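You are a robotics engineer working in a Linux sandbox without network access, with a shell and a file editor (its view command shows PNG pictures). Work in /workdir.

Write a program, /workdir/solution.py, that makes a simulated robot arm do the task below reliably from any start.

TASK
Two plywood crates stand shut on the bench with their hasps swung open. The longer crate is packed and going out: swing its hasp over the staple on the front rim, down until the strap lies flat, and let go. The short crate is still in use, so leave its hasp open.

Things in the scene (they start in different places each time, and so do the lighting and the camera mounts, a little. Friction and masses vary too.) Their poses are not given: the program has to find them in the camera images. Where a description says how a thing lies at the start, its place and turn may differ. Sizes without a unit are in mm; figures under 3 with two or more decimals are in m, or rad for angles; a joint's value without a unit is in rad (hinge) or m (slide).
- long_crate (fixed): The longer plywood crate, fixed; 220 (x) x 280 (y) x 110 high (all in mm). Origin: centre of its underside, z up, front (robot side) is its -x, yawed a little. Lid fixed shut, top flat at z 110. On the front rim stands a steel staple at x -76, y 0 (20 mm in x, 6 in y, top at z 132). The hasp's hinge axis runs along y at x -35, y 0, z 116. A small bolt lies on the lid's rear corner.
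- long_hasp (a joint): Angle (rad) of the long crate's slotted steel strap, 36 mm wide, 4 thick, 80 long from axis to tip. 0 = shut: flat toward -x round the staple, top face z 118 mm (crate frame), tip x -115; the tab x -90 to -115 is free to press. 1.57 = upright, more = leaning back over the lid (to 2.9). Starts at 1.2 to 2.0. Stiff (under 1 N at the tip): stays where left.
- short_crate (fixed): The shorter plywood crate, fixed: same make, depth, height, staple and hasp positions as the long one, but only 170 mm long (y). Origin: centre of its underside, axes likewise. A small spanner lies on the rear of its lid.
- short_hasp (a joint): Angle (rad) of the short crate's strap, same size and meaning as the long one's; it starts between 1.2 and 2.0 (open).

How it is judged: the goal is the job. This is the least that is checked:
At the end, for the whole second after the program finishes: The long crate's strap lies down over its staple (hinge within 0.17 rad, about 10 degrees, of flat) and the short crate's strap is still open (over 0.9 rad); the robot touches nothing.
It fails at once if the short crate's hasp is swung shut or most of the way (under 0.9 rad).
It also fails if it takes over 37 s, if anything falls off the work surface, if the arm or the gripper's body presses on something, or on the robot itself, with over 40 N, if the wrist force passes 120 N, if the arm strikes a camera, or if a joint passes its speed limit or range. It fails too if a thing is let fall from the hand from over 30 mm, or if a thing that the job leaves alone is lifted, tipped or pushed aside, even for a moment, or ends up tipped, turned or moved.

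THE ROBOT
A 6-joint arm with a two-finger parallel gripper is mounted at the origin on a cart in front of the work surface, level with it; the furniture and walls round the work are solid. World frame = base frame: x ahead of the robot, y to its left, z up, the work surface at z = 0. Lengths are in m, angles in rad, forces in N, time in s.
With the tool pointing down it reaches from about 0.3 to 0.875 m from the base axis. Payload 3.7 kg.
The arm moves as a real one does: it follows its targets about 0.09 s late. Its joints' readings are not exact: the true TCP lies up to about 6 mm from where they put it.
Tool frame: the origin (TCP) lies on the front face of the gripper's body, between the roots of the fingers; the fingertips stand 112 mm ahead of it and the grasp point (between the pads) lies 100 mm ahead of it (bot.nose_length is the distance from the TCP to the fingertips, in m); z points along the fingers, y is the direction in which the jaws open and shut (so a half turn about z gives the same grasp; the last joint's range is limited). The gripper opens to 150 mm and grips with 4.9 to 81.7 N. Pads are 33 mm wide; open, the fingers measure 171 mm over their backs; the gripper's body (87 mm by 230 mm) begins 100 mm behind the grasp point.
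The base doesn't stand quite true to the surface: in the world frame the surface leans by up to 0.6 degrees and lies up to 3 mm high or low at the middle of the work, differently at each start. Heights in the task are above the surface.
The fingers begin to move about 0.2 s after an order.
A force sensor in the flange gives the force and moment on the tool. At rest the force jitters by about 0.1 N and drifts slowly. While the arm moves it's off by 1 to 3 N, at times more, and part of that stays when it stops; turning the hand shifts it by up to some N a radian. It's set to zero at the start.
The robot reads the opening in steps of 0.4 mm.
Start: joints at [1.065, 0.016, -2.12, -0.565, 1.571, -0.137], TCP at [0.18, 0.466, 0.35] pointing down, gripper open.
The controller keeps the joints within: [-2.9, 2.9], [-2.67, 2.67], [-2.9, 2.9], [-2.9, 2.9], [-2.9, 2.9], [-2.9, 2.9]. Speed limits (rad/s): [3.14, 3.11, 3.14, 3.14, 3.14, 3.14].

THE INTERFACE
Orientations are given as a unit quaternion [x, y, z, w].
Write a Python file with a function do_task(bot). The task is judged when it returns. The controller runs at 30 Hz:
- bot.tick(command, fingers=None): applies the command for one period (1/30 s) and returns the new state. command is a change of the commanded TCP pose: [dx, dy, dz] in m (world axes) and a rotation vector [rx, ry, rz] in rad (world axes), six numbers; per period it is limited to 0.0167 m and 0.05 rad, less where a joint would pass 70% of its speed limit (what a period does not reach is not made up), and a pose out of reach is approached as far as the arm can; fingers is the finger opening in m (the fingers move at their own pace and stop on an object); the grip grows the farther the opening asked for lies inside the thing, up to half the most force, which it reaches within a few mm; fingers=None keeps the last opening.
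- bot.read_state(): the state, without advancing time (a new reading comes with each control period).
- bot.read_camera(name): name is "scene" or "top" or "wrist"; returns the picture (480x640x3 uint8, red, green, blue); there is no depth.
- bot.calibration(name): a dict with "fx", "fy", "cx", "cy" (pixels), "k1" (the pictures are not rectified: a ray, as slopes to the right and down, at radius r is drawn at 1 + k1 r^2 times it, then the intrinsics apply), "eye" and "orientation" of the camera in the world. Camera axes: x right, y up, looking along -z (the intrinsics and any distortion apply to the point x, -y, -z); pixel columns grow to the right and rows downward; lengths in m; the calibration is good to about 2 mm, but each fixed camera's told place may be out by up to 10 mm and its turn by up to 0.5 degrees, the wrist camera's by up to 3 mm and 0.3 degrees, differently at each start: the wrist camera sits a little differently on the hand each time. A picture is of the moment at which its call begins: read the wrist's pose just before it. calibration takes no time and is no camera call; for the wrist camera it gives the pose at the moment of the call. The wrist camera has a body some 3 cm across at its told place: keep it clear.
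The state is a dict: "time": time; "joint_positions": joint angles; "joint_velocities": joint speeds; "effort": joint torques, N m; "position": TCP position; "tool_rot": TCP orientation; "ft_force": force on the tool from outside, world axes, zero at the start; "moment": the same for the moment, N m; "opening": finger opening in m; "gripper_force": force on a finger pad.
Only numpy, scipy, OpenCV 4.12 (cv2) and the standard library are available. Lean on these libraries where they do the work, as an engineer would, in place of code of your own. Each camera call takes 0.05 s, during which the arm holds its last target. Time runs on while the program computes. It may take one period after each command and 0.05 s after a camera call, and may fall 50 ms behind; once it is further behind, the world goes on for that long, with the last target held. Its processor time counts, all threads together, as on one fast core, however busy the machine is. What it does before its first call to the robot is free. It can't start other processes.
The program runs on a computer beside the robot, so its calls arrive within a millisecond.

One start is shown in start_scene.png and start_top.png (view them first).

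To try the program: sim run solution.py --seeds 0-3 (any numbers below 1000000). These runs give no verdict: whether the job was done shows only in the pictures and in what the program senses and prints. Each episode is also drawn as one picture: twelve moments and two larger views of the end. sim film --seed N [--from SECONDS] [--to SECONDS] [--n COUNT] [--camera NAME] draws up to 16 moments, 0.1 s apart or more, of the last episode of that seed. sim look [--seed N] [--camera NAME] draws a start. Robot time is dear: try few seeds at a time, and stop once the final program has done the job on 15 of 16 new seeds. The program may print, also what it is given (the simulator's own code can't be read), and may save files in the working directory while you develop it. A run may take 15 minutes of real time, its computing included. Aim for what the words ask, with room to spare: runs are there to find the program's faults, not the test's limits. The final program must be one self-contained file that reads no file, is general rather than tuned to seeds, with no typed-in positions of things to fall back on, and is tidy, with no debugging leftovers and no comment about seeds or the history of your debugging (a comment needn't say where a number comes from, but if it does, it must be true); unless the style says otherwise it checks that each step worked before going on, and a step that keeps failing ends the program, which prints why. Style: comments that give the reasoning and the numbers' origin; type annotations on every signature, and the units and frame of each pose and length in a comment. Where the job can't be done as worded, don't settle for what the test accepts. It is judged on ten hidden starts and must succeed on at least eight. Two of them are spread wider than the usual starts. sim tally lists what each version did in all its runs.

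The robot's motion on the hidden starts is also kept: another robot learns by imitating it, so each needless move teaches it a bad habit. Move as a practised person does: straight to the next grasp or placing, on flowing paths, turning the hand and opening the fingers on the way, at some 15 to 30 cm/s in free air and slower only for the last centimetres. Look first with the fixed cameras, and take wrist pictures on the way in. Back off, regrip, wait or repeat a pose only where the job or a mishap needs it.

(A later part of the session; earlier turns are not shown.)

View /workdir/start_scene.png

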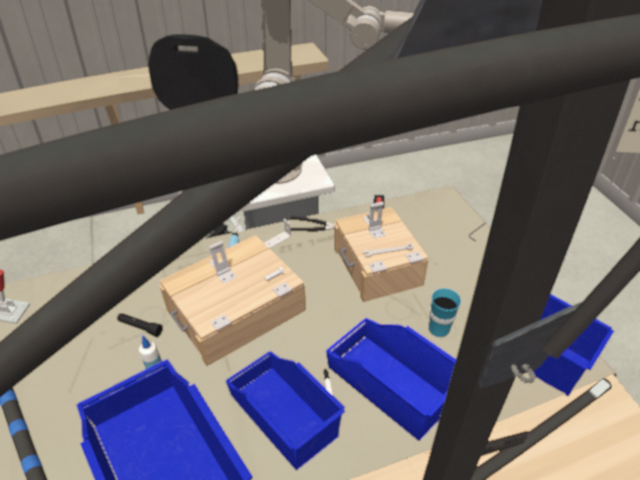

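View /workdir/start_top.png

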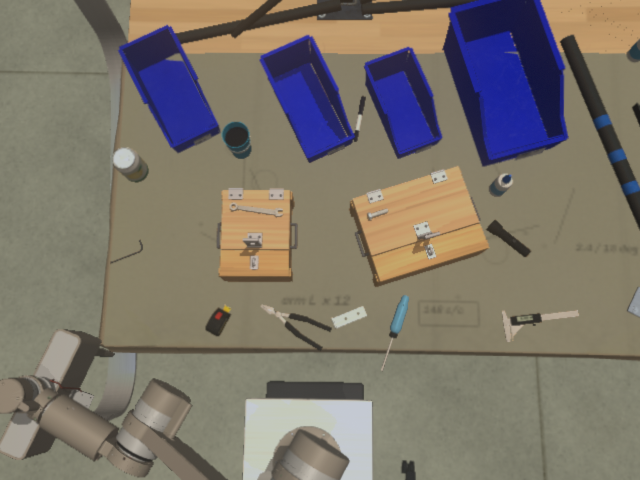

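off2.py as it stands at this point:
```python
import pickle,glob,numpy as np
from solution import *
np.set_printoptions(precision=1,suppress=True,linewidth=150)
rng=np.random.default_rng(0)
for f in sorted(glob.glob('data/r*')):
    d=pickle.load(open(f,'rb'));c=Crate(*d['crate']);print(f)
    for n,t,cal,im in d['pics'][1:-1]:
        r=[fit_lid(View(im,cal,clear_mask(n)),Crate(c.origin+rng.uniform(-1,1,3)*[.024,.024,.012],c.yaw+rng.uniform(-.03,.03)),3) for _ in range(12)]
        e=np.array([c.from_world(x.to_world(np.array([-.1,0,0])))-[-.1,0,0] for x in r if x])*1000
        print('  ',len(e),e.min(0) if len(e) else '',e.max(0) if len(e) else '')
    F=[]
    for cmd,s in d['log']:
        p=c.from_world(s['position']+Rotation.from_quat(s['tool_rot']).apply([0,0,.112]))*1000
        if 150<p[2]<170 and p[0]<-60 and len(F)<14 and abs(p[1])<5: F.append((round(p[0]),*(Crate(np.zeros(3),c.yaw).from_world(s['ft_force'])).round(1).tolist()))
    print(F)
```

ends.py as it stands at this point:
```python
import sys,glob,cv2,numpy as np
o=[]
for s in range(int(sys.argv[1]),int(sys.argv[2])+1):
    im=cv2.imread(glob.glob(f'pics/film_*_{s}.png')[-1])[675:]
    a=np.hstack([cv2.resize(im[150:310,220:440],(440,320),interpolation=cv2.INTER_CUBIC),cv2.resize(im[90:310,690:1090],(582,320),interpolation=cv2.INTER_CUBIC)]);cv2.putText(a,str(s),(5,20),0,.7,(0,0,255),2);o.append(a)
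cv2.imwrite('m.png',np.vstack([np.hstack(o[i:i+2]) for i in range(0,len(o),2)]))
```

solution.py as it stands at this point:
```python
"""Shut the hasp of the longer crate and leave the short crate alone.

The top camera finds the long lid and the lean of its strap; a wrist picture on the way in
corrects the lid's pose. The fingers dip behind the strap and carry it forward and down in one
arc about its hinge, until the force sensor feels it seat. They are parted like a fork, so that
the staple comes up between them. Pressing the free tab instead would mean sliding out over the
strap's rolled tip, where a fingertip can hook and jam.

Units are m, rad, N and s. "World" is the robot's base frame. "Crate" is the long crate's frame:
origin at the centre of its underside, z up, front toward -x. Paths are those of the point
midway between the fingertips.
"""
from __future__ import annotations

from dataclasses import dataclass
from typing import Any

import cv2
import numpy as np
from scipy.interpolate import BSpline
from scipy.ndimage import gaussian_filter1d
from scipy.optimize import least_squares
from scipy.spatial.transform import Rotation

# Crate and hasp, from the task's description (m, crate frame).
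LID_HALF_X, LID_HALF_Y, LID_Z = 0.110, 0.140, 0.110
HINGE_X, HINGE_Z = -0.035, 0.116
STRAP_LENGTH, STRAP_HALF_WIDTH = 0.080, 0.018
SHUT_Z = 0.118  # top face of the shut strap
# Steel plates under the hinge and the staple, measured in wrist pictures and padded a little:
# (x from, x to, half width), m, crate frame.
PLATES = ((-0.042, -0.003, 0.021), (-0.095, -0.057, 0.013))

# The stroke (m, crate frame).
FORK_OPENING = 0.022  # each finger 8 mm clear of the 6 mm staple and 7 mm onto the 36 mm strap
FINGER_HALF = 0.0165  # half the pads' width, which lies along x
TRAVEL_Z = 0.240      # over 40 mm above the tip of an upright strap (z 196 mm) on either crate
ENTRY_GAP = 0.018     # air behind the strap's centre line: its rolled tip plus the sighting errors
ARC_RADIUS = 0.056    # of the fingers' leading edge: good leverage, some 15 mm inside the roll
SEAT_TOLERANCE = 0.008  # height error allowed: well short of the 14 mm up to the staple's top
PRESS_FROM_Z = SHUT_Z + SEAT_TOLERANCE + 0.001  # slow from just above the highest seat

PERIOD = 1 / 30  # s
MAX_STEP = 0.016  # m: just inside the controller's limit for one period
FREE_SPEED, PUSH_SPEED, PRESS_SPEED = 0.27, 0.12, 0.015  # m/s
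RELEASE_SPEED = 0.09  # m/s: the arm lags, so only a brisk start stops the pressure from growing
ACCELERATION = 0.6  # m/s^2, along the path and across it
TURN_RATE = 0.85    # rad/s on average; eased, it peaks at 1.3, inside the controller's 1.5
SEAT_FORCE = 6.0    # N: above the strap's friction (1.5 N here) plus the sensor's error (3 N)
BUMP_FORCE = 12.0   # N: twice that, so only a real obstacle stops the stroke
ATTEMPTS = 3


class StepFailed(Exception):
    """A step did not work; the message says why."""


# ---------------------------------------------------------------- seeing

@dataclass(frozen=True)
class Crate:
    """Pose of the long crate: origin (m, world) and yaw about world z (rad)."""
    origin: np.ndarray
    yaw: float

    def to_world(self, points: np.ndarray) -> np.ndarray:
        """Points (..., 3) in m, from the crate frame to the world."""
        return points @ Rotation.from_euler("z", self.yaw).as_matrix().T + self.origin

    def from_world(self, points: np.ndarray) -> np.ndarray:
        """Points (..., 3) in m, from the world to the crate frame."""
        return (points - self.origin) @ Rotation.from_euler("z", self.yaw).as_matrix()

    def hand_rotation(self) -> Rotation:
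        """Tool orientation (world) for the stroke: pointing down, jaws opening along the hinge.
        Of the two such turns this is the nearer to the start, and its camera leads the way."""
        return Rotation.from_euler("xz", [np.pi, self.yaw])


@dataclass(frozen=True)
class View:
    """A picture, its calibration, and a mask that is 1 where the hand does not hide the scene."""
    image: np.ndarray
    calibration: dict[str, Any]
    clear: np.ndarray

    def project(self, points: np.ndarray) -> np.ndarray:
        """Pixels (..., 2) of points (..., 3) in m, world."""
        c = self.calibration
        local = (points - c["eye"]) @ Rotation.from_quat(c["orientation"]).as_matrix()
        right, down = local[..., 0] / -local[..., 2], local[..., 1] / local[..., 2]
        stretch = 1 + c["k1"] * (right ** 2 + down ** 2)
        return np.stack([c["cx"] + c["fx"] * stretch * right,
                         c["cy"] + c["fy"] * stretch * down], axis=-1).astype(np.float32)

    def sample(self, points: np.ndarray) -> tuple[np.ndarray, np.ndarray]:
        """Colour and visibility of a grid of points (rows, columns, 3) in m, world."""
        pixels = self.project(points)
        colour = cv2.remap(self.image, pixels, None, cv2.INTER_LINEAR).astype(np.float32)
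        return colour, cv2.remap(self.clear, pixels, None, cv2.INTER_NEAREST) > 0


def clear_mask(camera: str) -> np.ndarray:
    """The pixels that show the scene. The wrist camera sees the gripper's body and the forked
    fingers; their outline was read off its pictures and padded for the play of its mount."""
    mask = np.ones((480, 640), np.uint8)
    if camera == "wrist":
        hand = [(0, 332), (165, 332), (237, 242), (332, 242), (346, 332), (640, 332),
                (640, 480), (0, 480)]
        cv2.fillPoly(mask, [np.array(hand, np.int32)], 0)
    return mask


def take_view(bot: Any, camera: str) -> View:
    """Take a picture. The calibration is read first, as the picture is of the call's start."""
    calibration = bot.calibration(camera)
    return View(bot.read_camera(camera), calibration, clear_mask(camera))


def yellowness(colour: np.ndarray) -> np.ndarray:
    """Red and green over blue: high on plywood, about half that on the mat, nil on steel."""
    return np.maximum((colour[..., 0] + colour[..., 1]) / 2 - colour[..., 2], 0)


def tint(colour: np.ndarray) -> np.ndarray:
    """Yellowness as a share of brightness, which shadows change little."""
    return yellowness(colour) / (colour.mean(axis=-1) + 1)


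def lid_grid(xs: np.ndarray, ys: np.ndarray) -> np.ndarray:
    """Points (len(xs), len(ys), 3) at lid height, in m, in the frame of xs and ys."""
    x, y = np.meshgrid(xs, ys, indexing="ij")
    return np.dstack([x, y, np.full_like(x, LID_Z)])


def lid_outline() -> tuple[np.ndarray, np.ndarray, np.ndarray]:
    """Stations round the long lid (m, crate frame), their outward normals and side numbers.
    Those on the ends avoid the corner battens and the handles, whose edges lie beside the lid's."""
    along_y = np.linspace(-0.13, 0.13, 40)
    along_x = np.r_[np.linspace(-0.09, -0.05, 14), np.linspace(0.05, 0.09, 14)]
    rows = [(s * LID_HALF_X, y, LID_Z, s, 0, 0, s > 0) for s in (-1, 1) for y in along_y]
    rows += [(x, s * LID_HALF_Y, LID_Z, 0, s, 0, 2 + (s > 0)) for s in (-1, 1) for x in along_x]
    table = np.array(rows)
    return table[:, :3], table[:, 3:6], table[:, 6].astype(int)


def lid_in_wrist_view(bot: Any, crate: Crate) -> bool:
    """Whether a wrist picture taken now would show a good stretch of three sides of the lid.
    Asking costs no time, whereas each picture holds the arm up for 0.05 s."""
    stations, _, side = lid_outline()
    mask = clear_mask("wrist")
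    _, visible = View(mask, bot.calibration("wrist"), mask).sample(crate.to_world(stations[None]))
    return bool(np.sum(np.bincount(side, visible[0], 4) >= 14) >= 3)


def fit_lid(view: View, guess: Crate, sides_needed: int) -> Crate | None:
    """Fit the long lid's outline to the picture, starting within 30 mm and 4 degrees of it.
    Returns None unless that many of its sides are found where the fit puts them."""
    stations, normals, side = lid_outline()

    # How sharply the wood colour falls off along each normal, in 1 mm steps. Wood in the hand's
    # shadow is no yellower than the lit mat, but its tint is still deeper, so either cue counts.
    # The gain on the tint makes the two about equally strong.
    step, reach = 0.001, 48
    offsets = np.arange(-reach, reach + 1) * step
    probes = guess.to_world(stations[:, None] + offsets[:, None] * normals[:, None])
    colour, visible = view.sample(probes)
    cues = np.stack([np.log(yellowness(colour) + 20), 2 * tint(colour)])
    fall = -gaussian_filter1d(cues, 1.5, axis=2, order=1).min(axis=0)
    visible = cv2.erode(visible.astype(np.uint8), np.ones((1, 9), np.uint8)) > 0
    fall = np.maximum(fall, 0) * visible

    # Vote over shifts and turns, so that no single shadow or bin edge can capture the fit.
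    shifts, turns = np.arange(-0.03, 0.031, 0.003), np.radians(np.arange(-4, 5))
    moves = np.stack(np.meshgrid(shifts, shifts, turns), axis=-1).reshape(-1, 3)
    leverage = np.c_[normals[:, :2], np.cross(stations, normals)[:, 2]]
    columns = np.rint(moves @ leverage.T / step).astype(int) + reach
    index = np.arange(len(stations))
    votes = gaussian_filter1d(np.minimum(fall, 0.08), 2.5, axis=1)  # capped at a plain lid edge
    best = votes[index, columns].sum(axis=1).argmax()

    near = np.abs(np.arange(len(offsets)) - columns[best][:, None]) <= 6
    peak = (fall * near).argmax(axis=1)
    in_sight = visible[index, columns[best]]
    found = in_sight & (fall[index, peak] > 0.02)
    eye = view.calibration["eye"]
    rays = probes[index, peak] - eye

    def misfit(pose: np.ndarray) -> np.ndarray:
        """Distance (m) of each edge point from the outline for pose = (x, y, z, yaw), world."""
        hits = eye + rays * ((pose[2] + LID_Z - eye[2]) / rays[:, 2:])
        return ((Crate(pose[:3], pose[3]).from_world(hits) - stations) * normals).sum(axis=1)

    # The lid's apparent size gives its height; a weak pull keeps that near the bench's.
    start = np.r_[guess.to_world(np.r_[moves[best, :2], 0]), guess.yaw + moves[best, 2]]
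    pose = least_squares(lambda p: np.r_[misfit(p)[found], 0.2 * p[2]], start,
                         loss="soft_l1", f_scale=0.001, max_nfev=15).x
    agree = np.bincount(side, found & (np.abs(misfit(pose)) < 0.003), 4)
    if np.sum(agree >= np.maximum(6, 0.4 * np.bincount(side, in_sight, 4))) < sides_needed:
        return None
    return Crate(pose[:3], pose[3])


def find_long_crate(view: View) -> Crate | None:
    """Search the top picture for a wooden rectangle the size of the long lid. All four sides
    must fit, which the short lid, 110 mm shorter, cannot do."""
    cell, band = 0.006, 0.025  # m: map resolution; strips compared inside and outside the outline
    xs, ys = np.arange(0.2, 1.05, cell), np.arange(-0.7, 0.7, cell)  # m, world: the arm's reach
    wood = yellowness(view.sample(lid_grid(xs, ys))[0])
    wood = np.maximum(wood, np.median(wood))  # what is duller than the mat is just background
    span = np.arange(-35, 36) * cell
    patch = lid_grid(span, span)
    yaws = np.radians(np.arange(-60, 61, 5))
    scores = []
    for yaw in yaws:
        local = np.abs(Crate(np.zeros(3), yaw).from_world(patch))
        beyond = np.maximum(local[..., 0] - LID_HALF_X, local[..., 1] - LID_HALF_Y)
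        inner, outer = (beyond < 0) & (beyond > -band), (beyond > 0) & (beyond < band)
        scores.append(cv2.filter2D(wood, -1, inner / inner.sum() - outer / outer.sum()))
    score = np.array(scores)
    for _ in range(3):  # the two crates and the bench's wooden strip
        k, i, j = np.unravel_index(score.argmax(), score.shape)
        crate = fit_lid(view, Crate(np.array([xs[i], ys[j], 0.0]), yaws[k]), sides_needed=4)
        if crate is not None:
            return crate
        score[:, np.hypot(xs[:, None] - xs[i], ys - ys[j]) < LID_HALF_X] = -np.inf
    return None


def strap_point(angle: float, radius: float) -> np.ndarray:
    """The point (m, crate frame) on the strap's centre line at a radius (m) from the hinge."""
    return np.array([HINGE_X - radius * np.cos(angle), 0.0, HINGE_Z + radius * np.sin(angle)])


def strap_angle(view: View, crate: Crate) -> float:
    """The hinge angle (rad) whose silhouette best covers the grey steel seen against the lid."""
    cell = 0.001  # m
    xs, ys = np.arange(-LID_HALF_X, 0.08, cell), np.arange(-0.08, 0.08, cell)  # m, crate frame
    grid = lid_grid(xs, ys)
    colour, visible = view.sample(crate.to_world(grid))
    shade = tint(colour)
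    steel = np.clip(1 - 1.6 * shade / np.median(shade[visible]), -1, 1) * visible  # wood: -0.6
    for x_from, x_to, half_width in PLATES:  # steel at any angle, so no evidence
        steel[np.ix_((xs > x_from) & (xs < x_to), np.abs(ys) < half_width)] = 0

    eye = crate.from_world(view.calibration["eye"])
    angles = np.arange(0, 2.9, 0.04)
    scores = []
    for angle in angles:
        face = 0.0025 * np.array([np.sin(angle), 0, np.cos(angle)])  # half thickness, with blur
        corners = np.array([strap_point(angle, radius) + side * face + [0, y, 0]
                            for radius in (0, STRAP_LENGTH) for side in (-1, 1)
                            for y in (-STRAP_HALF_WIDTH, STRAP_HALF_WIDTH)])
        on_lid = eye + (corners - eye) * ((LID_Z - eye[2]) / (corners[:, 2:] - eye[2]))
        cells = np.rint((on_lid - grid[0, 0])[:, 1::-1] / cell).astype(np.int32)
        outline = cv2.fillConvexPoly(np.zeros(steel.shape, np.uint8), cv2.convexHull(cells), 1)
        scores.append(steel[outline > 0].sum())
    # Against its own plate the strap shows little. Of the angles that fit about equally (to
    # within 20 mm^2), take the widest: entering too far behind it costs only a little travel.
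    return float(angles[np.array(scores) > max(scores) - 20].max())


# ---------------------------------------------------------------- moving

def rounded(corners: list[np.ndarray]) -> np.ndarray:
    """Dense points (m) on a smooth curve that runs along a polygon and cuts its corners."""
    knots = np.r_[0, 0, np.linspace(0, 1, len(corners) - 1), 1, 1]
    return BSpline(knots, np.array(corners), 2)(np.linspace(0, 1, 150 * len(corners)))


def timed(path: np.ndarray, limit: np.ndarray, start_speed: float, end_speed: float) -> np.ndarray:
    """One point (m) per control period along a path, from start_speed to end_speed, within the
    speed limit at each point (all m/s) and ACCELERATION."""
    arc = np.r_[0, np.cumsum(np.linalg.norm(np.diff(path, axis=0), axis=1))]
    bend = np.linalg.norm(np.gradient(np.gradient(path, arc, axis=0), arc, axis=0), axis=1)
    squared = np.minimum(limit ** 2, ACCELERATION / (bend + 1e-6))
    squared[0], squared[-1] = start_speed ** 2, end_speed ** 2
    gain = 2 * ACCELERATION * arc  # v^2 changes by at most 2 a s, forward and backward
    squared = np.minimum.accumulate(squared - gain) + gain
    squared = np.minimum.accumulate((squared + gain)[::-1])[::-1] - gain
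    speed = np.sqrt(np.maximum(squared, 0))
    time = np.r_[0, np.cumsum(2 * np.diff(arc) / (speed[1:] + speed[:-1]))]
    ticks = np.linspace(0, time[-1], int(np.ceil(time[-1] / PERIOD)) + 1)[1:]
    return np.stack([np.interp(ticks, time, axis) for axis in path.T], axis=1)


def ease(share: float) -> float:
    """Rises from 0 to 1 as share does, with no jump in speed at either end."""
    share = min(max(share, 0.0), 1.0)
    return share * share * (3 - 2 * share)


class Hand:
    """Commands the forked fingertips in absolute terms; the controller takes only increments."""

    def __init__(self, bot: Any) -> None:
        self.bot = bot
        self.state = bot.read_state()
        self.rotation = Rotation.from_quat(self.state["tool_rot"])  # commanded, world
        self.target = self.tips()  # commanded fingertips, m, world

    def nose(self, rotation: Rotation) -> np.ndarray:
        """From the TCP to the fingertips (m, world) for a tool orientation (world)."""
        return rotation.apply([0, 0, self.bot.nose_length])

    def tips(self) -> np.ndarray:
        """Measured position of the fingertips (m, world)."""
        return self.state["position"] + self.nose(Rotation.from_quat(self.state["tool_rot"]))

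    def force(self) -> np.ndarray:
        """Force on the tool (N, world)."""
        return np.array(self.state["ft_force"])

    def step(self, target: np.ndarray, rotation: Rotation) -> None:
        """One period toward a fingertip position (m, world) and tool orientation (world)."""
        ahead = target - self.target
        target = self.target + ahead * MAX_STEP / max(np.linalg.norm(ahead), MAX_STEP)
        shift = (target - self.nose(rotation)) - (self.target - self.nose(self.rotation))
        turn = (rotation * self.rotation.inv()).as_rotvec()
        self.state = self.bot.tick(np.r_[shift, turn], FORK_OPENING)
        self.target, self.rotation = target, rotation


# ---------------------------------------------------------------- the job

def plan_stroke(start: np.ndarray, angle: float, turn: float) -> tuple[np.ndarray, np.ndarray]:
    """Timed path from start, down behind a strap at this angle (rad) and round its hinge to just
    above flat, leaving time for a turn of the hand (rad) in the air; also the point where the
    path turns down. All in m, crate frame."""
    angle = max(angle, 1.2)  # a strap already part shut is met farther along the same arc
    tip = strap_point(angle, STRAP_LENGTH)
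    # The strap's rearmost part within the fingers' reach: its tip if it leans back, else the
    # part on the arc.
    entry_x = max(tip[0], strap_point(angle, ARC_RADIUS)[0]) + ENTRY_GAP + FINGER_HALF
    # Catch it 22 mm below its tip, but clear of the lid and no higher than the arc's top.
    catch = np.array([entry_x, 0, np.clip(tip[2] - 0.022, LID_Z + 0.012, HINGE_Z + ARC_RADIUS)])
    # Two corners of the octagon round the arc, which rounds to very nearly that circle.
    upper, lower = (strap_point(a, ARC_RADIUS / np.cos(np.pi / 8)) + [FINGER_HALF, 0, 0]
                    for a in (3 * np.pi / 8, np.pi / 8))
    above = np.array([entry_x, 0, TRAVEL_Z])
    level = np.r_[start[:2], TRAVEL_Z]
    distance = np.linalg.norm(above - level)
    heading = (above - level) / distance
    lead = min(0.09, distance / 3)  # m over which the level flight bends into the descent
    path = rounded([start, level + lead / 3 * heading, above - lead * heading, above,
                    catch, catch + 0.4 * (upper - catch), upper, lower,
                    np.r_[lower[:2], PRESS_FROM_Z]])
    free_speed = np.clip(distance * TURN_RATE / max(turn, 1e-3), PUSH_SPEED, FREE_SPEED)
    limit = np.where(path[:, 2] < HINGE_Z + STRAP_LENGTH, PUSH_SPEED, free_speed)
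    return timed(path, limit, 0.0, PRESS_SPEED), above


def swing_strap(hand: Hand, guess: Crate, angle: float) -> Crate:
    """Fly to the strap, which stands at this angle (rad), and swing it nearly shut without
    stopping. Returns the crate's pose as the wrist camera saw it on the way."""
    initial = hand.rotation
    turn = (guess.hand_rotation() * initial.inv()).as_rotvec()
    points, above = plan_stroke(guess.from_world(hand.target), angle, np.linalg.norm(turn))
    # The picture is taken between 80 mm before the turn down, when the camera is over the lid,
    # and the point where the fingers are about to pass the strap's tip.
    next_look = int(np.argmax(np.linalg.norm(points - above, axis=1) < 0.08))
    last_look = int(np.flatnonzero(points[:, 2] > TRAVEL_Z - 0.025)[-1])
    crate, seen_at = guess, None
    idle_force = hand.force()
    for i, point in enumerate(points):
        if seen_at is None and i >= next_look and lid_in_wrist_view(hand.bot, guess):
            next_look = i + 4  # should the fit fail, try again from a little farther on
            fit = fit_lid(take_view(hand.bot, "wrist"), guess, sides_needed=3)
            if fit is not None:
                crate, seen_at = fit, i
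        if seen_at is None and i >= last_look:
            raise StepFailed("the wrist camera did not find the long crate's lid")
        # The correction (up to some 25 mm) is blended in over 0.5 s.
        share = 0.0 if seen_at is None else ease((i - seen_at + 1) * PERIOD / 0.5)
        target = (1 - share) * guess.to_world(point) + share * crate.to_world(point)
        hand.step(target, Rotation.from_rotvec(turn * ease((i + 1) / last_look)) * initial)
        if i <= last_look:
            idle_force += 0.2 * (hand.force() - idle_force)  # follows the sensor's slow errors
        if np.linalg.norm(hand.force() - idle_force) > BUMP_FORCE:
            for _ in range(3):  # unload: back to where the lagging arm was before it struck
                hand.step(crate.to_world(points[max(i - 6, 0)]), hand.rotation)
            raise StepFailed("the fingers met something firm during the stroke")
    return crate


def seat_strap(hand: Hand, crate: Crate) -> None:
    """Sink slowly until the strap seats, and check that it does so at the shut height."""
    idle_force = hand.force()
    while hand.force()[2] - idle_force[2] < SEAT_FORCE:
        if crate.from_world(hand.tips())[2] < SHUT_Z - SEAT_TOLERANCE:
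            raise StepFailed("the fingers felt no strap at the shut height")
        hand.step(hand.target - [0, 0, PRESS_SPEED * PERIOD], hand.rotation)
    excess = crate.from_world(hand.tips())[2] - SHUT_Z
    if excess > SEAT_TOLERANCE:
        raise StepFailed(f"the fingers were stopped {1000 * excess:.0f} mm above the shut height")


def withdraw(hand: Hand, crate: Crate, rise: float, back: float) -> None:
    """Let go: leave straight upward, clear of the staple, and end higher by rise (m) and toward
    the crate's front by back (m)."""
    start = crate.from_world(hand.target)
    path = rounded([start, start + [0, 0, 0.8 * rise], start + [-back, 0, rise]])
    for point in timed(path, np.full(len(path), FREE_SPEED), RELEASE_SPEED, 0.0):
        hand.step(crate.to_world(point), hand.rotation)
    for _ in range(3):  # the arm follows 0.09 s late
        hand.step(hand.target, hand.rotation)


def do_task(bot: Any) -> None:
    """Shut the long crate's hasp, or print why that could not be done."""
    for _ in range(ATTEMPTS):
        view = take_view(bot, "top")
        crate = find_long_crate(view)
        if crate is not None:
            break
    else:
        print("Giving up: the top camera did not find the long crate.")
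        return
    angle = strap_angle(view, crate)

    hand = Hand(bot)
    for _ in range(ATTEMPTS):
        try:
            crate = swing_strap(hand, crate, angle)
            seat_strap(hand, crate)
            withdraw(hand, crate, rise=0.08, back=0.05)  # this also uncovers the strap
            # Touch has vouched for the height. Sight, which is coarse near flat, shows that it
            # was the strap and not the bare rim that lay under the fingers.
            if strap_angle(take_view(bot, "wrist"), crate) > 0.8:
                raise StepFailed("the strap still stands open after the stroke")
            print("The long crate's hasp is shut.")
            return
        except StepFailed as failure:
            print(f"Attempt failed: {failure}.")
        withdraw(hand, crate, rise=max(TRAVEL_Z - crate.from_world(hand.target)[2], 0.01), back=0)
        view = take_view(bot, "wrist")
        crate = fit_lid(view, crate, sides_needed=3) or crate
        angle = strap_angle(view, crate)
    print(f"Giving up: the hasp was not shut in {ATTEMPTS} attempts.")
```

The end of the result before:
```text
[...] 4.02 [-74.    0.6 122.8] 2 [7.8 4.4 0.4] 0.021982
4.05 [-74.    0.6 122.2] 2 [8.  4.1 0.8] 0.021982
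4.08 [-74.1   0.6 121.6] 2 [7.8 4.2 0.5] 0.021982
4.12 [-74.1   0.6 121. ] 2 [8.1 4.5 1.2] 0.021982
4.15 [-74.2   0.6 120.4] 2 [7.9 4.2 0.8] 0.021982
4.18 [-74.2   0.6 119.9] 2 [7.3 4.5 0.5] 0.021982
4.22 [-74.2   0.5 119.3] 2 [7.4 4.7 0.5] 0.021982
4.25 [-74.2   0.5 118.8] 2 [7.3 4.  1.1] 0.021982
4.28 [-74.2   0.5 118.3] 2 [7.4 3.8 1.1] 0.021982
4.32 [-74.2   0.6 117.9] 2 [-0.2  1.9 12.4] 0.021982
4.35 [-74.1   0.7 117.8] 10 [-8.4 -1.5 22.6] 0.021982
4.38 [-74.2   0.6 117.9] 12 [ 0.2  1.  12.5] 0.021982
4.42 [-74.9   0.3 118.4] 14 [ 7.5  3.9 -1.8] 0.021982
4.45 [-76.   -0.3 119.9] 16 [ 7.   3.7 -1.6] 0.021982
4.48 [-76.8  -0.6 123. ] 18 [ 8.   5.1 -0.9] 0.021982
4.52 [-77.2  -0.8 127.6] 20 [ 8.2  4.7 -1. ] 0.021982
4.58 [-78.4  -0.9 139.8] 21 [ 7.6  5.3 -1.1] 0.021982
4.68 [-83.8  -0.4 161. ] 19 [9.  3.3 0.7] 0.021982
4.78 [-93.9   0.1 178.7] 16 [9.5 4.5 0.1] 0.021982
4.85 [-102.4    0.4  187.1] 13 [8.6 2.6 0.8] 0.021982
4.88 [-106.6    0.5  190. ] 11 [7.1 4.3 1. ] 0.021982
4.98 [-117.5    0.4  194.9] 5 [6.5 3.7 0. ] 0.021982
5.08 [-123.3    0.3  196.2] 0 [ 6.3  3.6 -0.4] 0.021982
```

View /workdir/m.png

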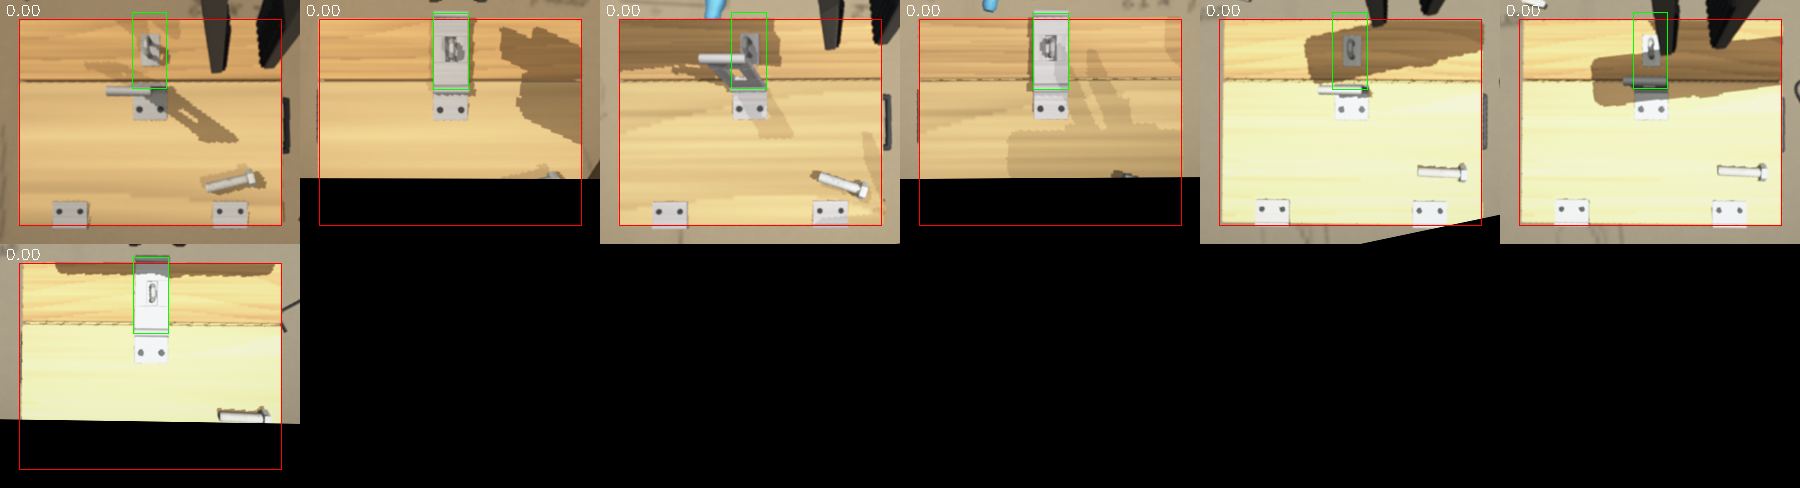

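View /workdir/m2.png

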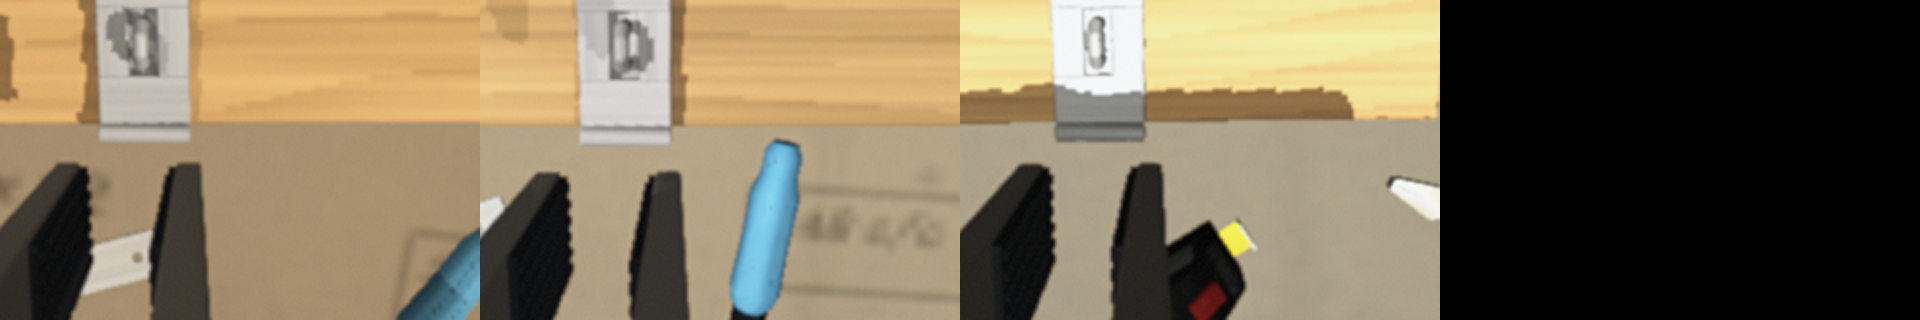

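```bash
cd /workdir; cat > dbg.py <<'E'
import pickle,re,numpy as np,cv2
src=open('solution.py').read().replace("    agree = np","    print(pose.round(4),moves[best]);[print(k,np.where(found,misfit(pose)*1e3,np.nan)[side==k].round(0),np.median(fall[index,peak][side==k])) for k in range(4)]\n    agree = np")
import types,sys;m=types.ModuleType('m');sys.modules['m']=m;exec(src,m.__dict__)
np.set_printoptions(linewidth=250,suppress=True)
d=pickle.load(open('data/r0.571_0.255.pkl','rb'));g=m.Crate(np.array([0.5713, 0.2554, 0.0168]),-.102)
for n,t,cal,im in d['pics'][1:3]: print(m.fit_lid(m.View(im,cal,m.clear_mask(n)),g,3))
cv2.imwrite('m.png',cv2.resize(np.hstack([p[3][:360,:,::-1] for p in d['pics'][1:3]]),None,fx=1.5,fy=1.5))
E
python3 dbg.py
```

View /workdir/m.png

```text
[ 0.571   0.2516  0.0091 -0.1002] [ 0.003 -0.     0.   ]
0 [-1. -1. -1. -1. -1. -1. -1. -1. -1. -1.  0.  0.  0.  0.  0.  0.  0.  0.  0. nan nan nan nan nan nan nan nan nan nan nan nan nan nan nan -0.  1. -0.  1.  1. -3.] 0.15646623
1 [-0. -0. -0. -0. nan nan nan nan nan nan -0. -0. nan nan nan -0. nan nan nan nan nan nan nan nan nan nan nan nan nan nan nan nan nan nan nan nan nan nan nan nan] 0.01259584
2 [-0. -0. -0. -0. -0. -0. -0. -0. -0. -0. -0. -0. -0. -0.  0.  0.  0.  0.  0.  0.  0.  0.  0.  0.  0.  0.  0.  0.] 0.15288013
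3 [nan nan nan nan nan nan nan nan nan nan nan nan 13. 13. nan nan nan nan nan nan nan nan nan  0.  0.  0.  0.  0.] 0.0067470735
None
[ 0.5691  0.2472  0.0064 -0.0868] [-0.         -0.012       0.03490659]
0 [-1.  0.  0. -0. -0. -0. -0. -0. -1. -1.  0. -1. -1. -1. -0. -0. nan nan nan nan nan nan nan nan nan nan nan nan nan nan nan nan nan nan nan nan nan -1. -1. nan] 0.027238002
1 [nan  0.  0.  1. nan nan nan nan nan nan -1. -1. -1. -0. -1. -1. -1. -1. -1. -1. -1. -1. -1. -0. -0. -0. -0.  0.  0. nan nan nan nan nan -0.  1.  1.  1.  1. -4.] 0.122504845
2 [nan nan nan nan nan nan nan nan nan nan nan nan nan nan nan nan nan  1. nan nan  1. nan  0.  1.  1.  1.  1.  1.] 0.01024553
3 [ 0.  0.  0.  0.  0.  0.  0. -1. -0. -0. -0. -0. -0. -0.  0.  0.  0.  0.  1.  1. -0. -0. -0.  1.  1.  1.  1.  1.] 0.14391951
Crate(origin=array([0.5690783 , 0.24720012, 0.00641435]), yaw=np.float64(-0.0867753091863241))
```

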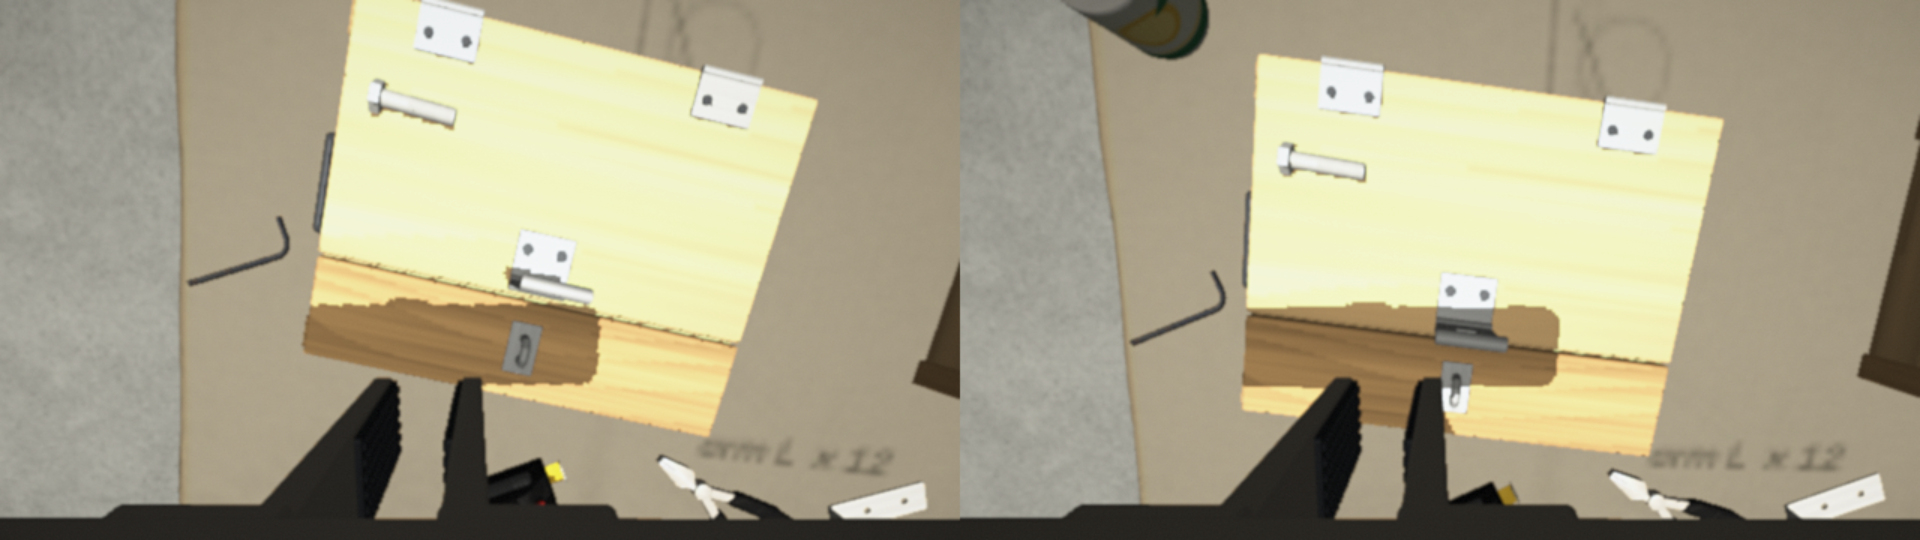

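```bash
cd /workdir; python3 - <<'E'
s=open('solution.py').read()
def r(a,b):
    global s
    assert a in s,a
    s=s.replace(a,b)
i=s.index("    # Vote over");j=s.index("    index = np.arange(len(stations))")
s=s[:i]+'''    # Vote over changes of (x, y, z, yaw), so that no single shadow or bin edge can capture the
    # fit. Leverage is how far each change moves a station's edge along its normal; a higher lid
    # seems to spread from the point below the camera.
    eye = view.calibration["eye"]
    sight = stations - guess.from_world(eye)
    spread = (sight * normals).sum(axis=1) / -sight[:, 2]
    leverage = np.c_[normals[:, :2], spread, np.cross(stations, normals)[:, 2]]
    shifts, turns = np.linspace(-0.03, 0.03, 17), np.radians(np.linspace(-4, 4, 7))
    moves = np.stack(np.meshgrid(shifts, shifts, [-0.01, 0, 0.01], turns), axis=-1).reshape(-1, 4)
    columns = np.rint(moves @ leverage.T / step).astype(int) + reach
'''+s[j:]
r('''    eye = view.calibration["eye"]
    rays''','''    rays''')
r("guess.to_world(np.r_[moves[best, :2], 0]), guess.yaw + moves[best, 2]]","guess.to_world(moves[best, :3]), guess.yaw + moves[best, 3]]")
r("step, reach = 0.001, 48","step, reach = 0.001, 56")
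r("    columns = np.rint(moves @ leverage.T / step).astype(int) + reach\n","    columns = np.clip(np.rint(moves @ leverage.T / step).astype(int), -reach, reach) + reach\n")
r('''    angle = strap_angle(view, crate)

    hand''','''    angle = strap_angle(view, crate)
    # From 1.5 m away the lid's size is a poor measure of height; the bench is nearer to z = 0.
    crate = Crate(np.r_[crate.origin[:2], 0.0], crate.yaw)

    hand''')
open('solution.py','w').write(s)
E
sed -i '/^    F=\[\]/,$d; s/\[.024,.024,.012\]/[.022,.022,.013]/' off2.py; python3 off2.py; python3 off.py | grep -e top -e none; python3 off.py | tail -3; awk 'length>100' solution.py
```

```text
data/r0.553_0.199.pkl
   12 [-0.9 -0.6 -1.1] [0.2 1.2 1. ]
   12 [-0.7 -0.3 -0.3] [0.1 1.2 1. ]
   12 [-0.2 -0.4 -1.3] [ 0.4  0.8 -0. ]
   12 [-0.7 -0.2 -0.1] [0.1 0.8 1.1]
   12 [-0.8 -0.2  0.1] [0.1 1.1 1.4]
data/r0.559_-0.206.pkl
   12 [-0.2  0.1  0.8] [-0.1  0.5  1.4]
data/r0.571_0.255.pkl
   12 [-0.1  2.7 -2.9] [-0.   3.  -2.6]
   12 [-0.3  1.9 -3.2] [ 0.   2.4 -2.6]
data/r0.572_0.126.pkl
   12 [-0.4 -0.2 -0.7] [0.4 1.2 0.9]
data/r0.573_-0.120.pkl
   12 [-0.   0.   0.3] [0.1 0.4 1. ]
data/r0.577_-0.235.pkl
   12 [-0.1 -1.  -1.2] [ 1.1  0.5 -0.1]
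data/r0.602_-0.272.pkl
   12 [-0.1 -0.3 -1.8] [1.3 1.7 0.6]
   12 [-0.1 -0.2 -1.2] [0.6 1.1 0.2]
   12 [-0.1 -0.2 -1.6] [ 0.3  0.8 -0.7]
data/r0.609_0.159.pkl
   9 [-0.6 -1.9 -2. ] [2.1 1.1 0.2]
data/r0.615_0.245.pkl
   12 [-0.6 -0.2 -0.2] [0.2 1.4 0.9]
data/r0.623_-0.294.pkl
   12 [-0.1 -0.8 -0.8] [ 0.2 -0.3 -0.3]
top Crate(origin=array([0.5532, 0.1991, 0.0104]), yaw=np.float64(-0.052687305439128904)) 1.96 0.154926907
top Crate(origin=array([ 0.602 , -0.2718,  0.0036]), yaw=np.float64(-0.19212984356313784)) 1.72 0.36142011099999993
top Crate(origin=array([ 0.6084,  0.1593, -0.0039]), yaw=np.float64(0.49100719579743796)) 1.72 0.33298719399999976
top Crate(origin=array([ 0.6233, -0.2936,  0.0092]), yaw=np.float64(-0.06036014694320657)) 1.72 0.3007124179999998
   [-0.0036 -0.0016  0.3733] Crate(origin=array([ 0.6316, -0.285 ,  0.006 ]), yaw=np.float64(-0.0584501026490668)) 2.0 0.059
   [0.0289 0.0005 0.3216] Crate(origin=array([ 0.6315, -0.2849,  0.0057]), yaw=np.float64(-0.06087779926504866)) 1.68 0.048
   [-0.1046 -0.0072  0.3233] Crate(origin=array([ 0.6319, -0.2851,  0.0075]), yaw=np.float64(-0.056355348028536305)) 1.72 0.05
```

```bash
cd /workdir; sed -i 's/0.27, 0.12, 0.015 /0.27, 0.12, 0.01 /' solution.py
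(cat solution.py wrap.txt; cat <<'E'
_s2=strap_angle;_n=[0]
def strap_angle(v,c):
    _n[0]+=1; a=_s2(v,c)
    return 1.2 if _n[0]==1 else a
E
) > tf.py; sim run tf.py --seeds 2 | grep -v drawn
sed -i 's/im\[150:310,220:440\],(440,320)/im[100:260,170:390],(440,320)/' ends.py
sim run solution.py --seeds 6000-6007 | grep -v -e drawn -e printed; python3 ends.py 6000 6007
```

View /workdir/m.png

```text
seed 2: ran (8.38 s)
  peaks (forces smoothed over 0.04 s; joint_speed as a share of its limit): {'wrist_N': 22.1, 'joint_speed': 0.31}
  printed:
    fit (array([0.5532, 0.1991, 0.0104]), np.float64(-0.053))
    angle 1.96
    fit (array([0.5492, 0.1969, 0.0019]), np.float64(-0.053))
    Attempt failed: the fingers met something firm during the stroke.
    fit (array([0.5487, 0.1972, 0.0024]), np.float64(-0.05))
    angle 2.0
    fit (array([0.5485, 0.197 , 0.0025]), np.float64(-0.052))
    seat [-74.    0.5 120.1] cmd [-74.5   0.  118.3] [-11.5  -3.   13.8]
    angle 0.0
    The long crate's hasp is shut.
    pics [0.0, 1.62, 2.97, 3.02, 7.03]
1 run
seed 6000: ran (6.81 s, 0.06 s of it while the program computed)
  peaks (forces smoothed over 0.04 s; joint_speed as a share of its limit): {'wrist_N': 12.74, 'joint_speed': 0.25}
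    The long crate's hasp is shut.
seed 6001: ran (7.58 s)
  peaks (forces smoothed over 0.04 s; joint_speed as a share of its limit): {'wrist_N': 13.98, 'joint_speed': 0.21}
    The long crate's hasp is shut.
seed 6002: ran (6.7 s, 0.05 s of it while the program computed)
  peaks (forces smoothed over 0.04 s; joint_speed as a share of its limit): {'wrist_N': 12.28, 'joint_speed': 0.22}
    The long crate's hasp is shut.
seed 6003: ran (8.2 s, 0.05 s of it while the program computed)
  peaks (forces smoothed over 0.04 s; joint_speed as a share of its limit): {'wrist_N': 17.94, 'joint_speed': 0.21}
    The long crate's hasp is shut.
seed 6004: ran (8.25 s)
  peaks (forces smoothed over 0.04 s; joint_speed as a share of its limit): {'wrist_N': 15.91, 'joint_speed': 0.21}
    The long crate's hasp is shut.
seed 6005: ran (6.92 s)
  peaks (forces smoothed over 0.04 s; joint_speed as a share of its limit): {'wrist_N': 15.67, 'joint_speed': 0.2}
    The long crate's hasp is shut.
seed 6006: ran (7.8 s, 0.05 s of it while the program computed)
  peaks (forces smoothed over 0.04 s; joint_speed as a share of its limit): {'wrist_N': 16.74, 'joint_speed': 0.23}
    The long crate's hasp is shut.
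seed 6007: ran (6.9 s, 0.05 s of it while the program computed)
  peaks (forces smoothed over 0.04 s; joint_speed as a share of its limit): {'wrist_N': 14.62, 'joint_speed': 0.2}
    The long crate's hasp is shut.
8 run
```

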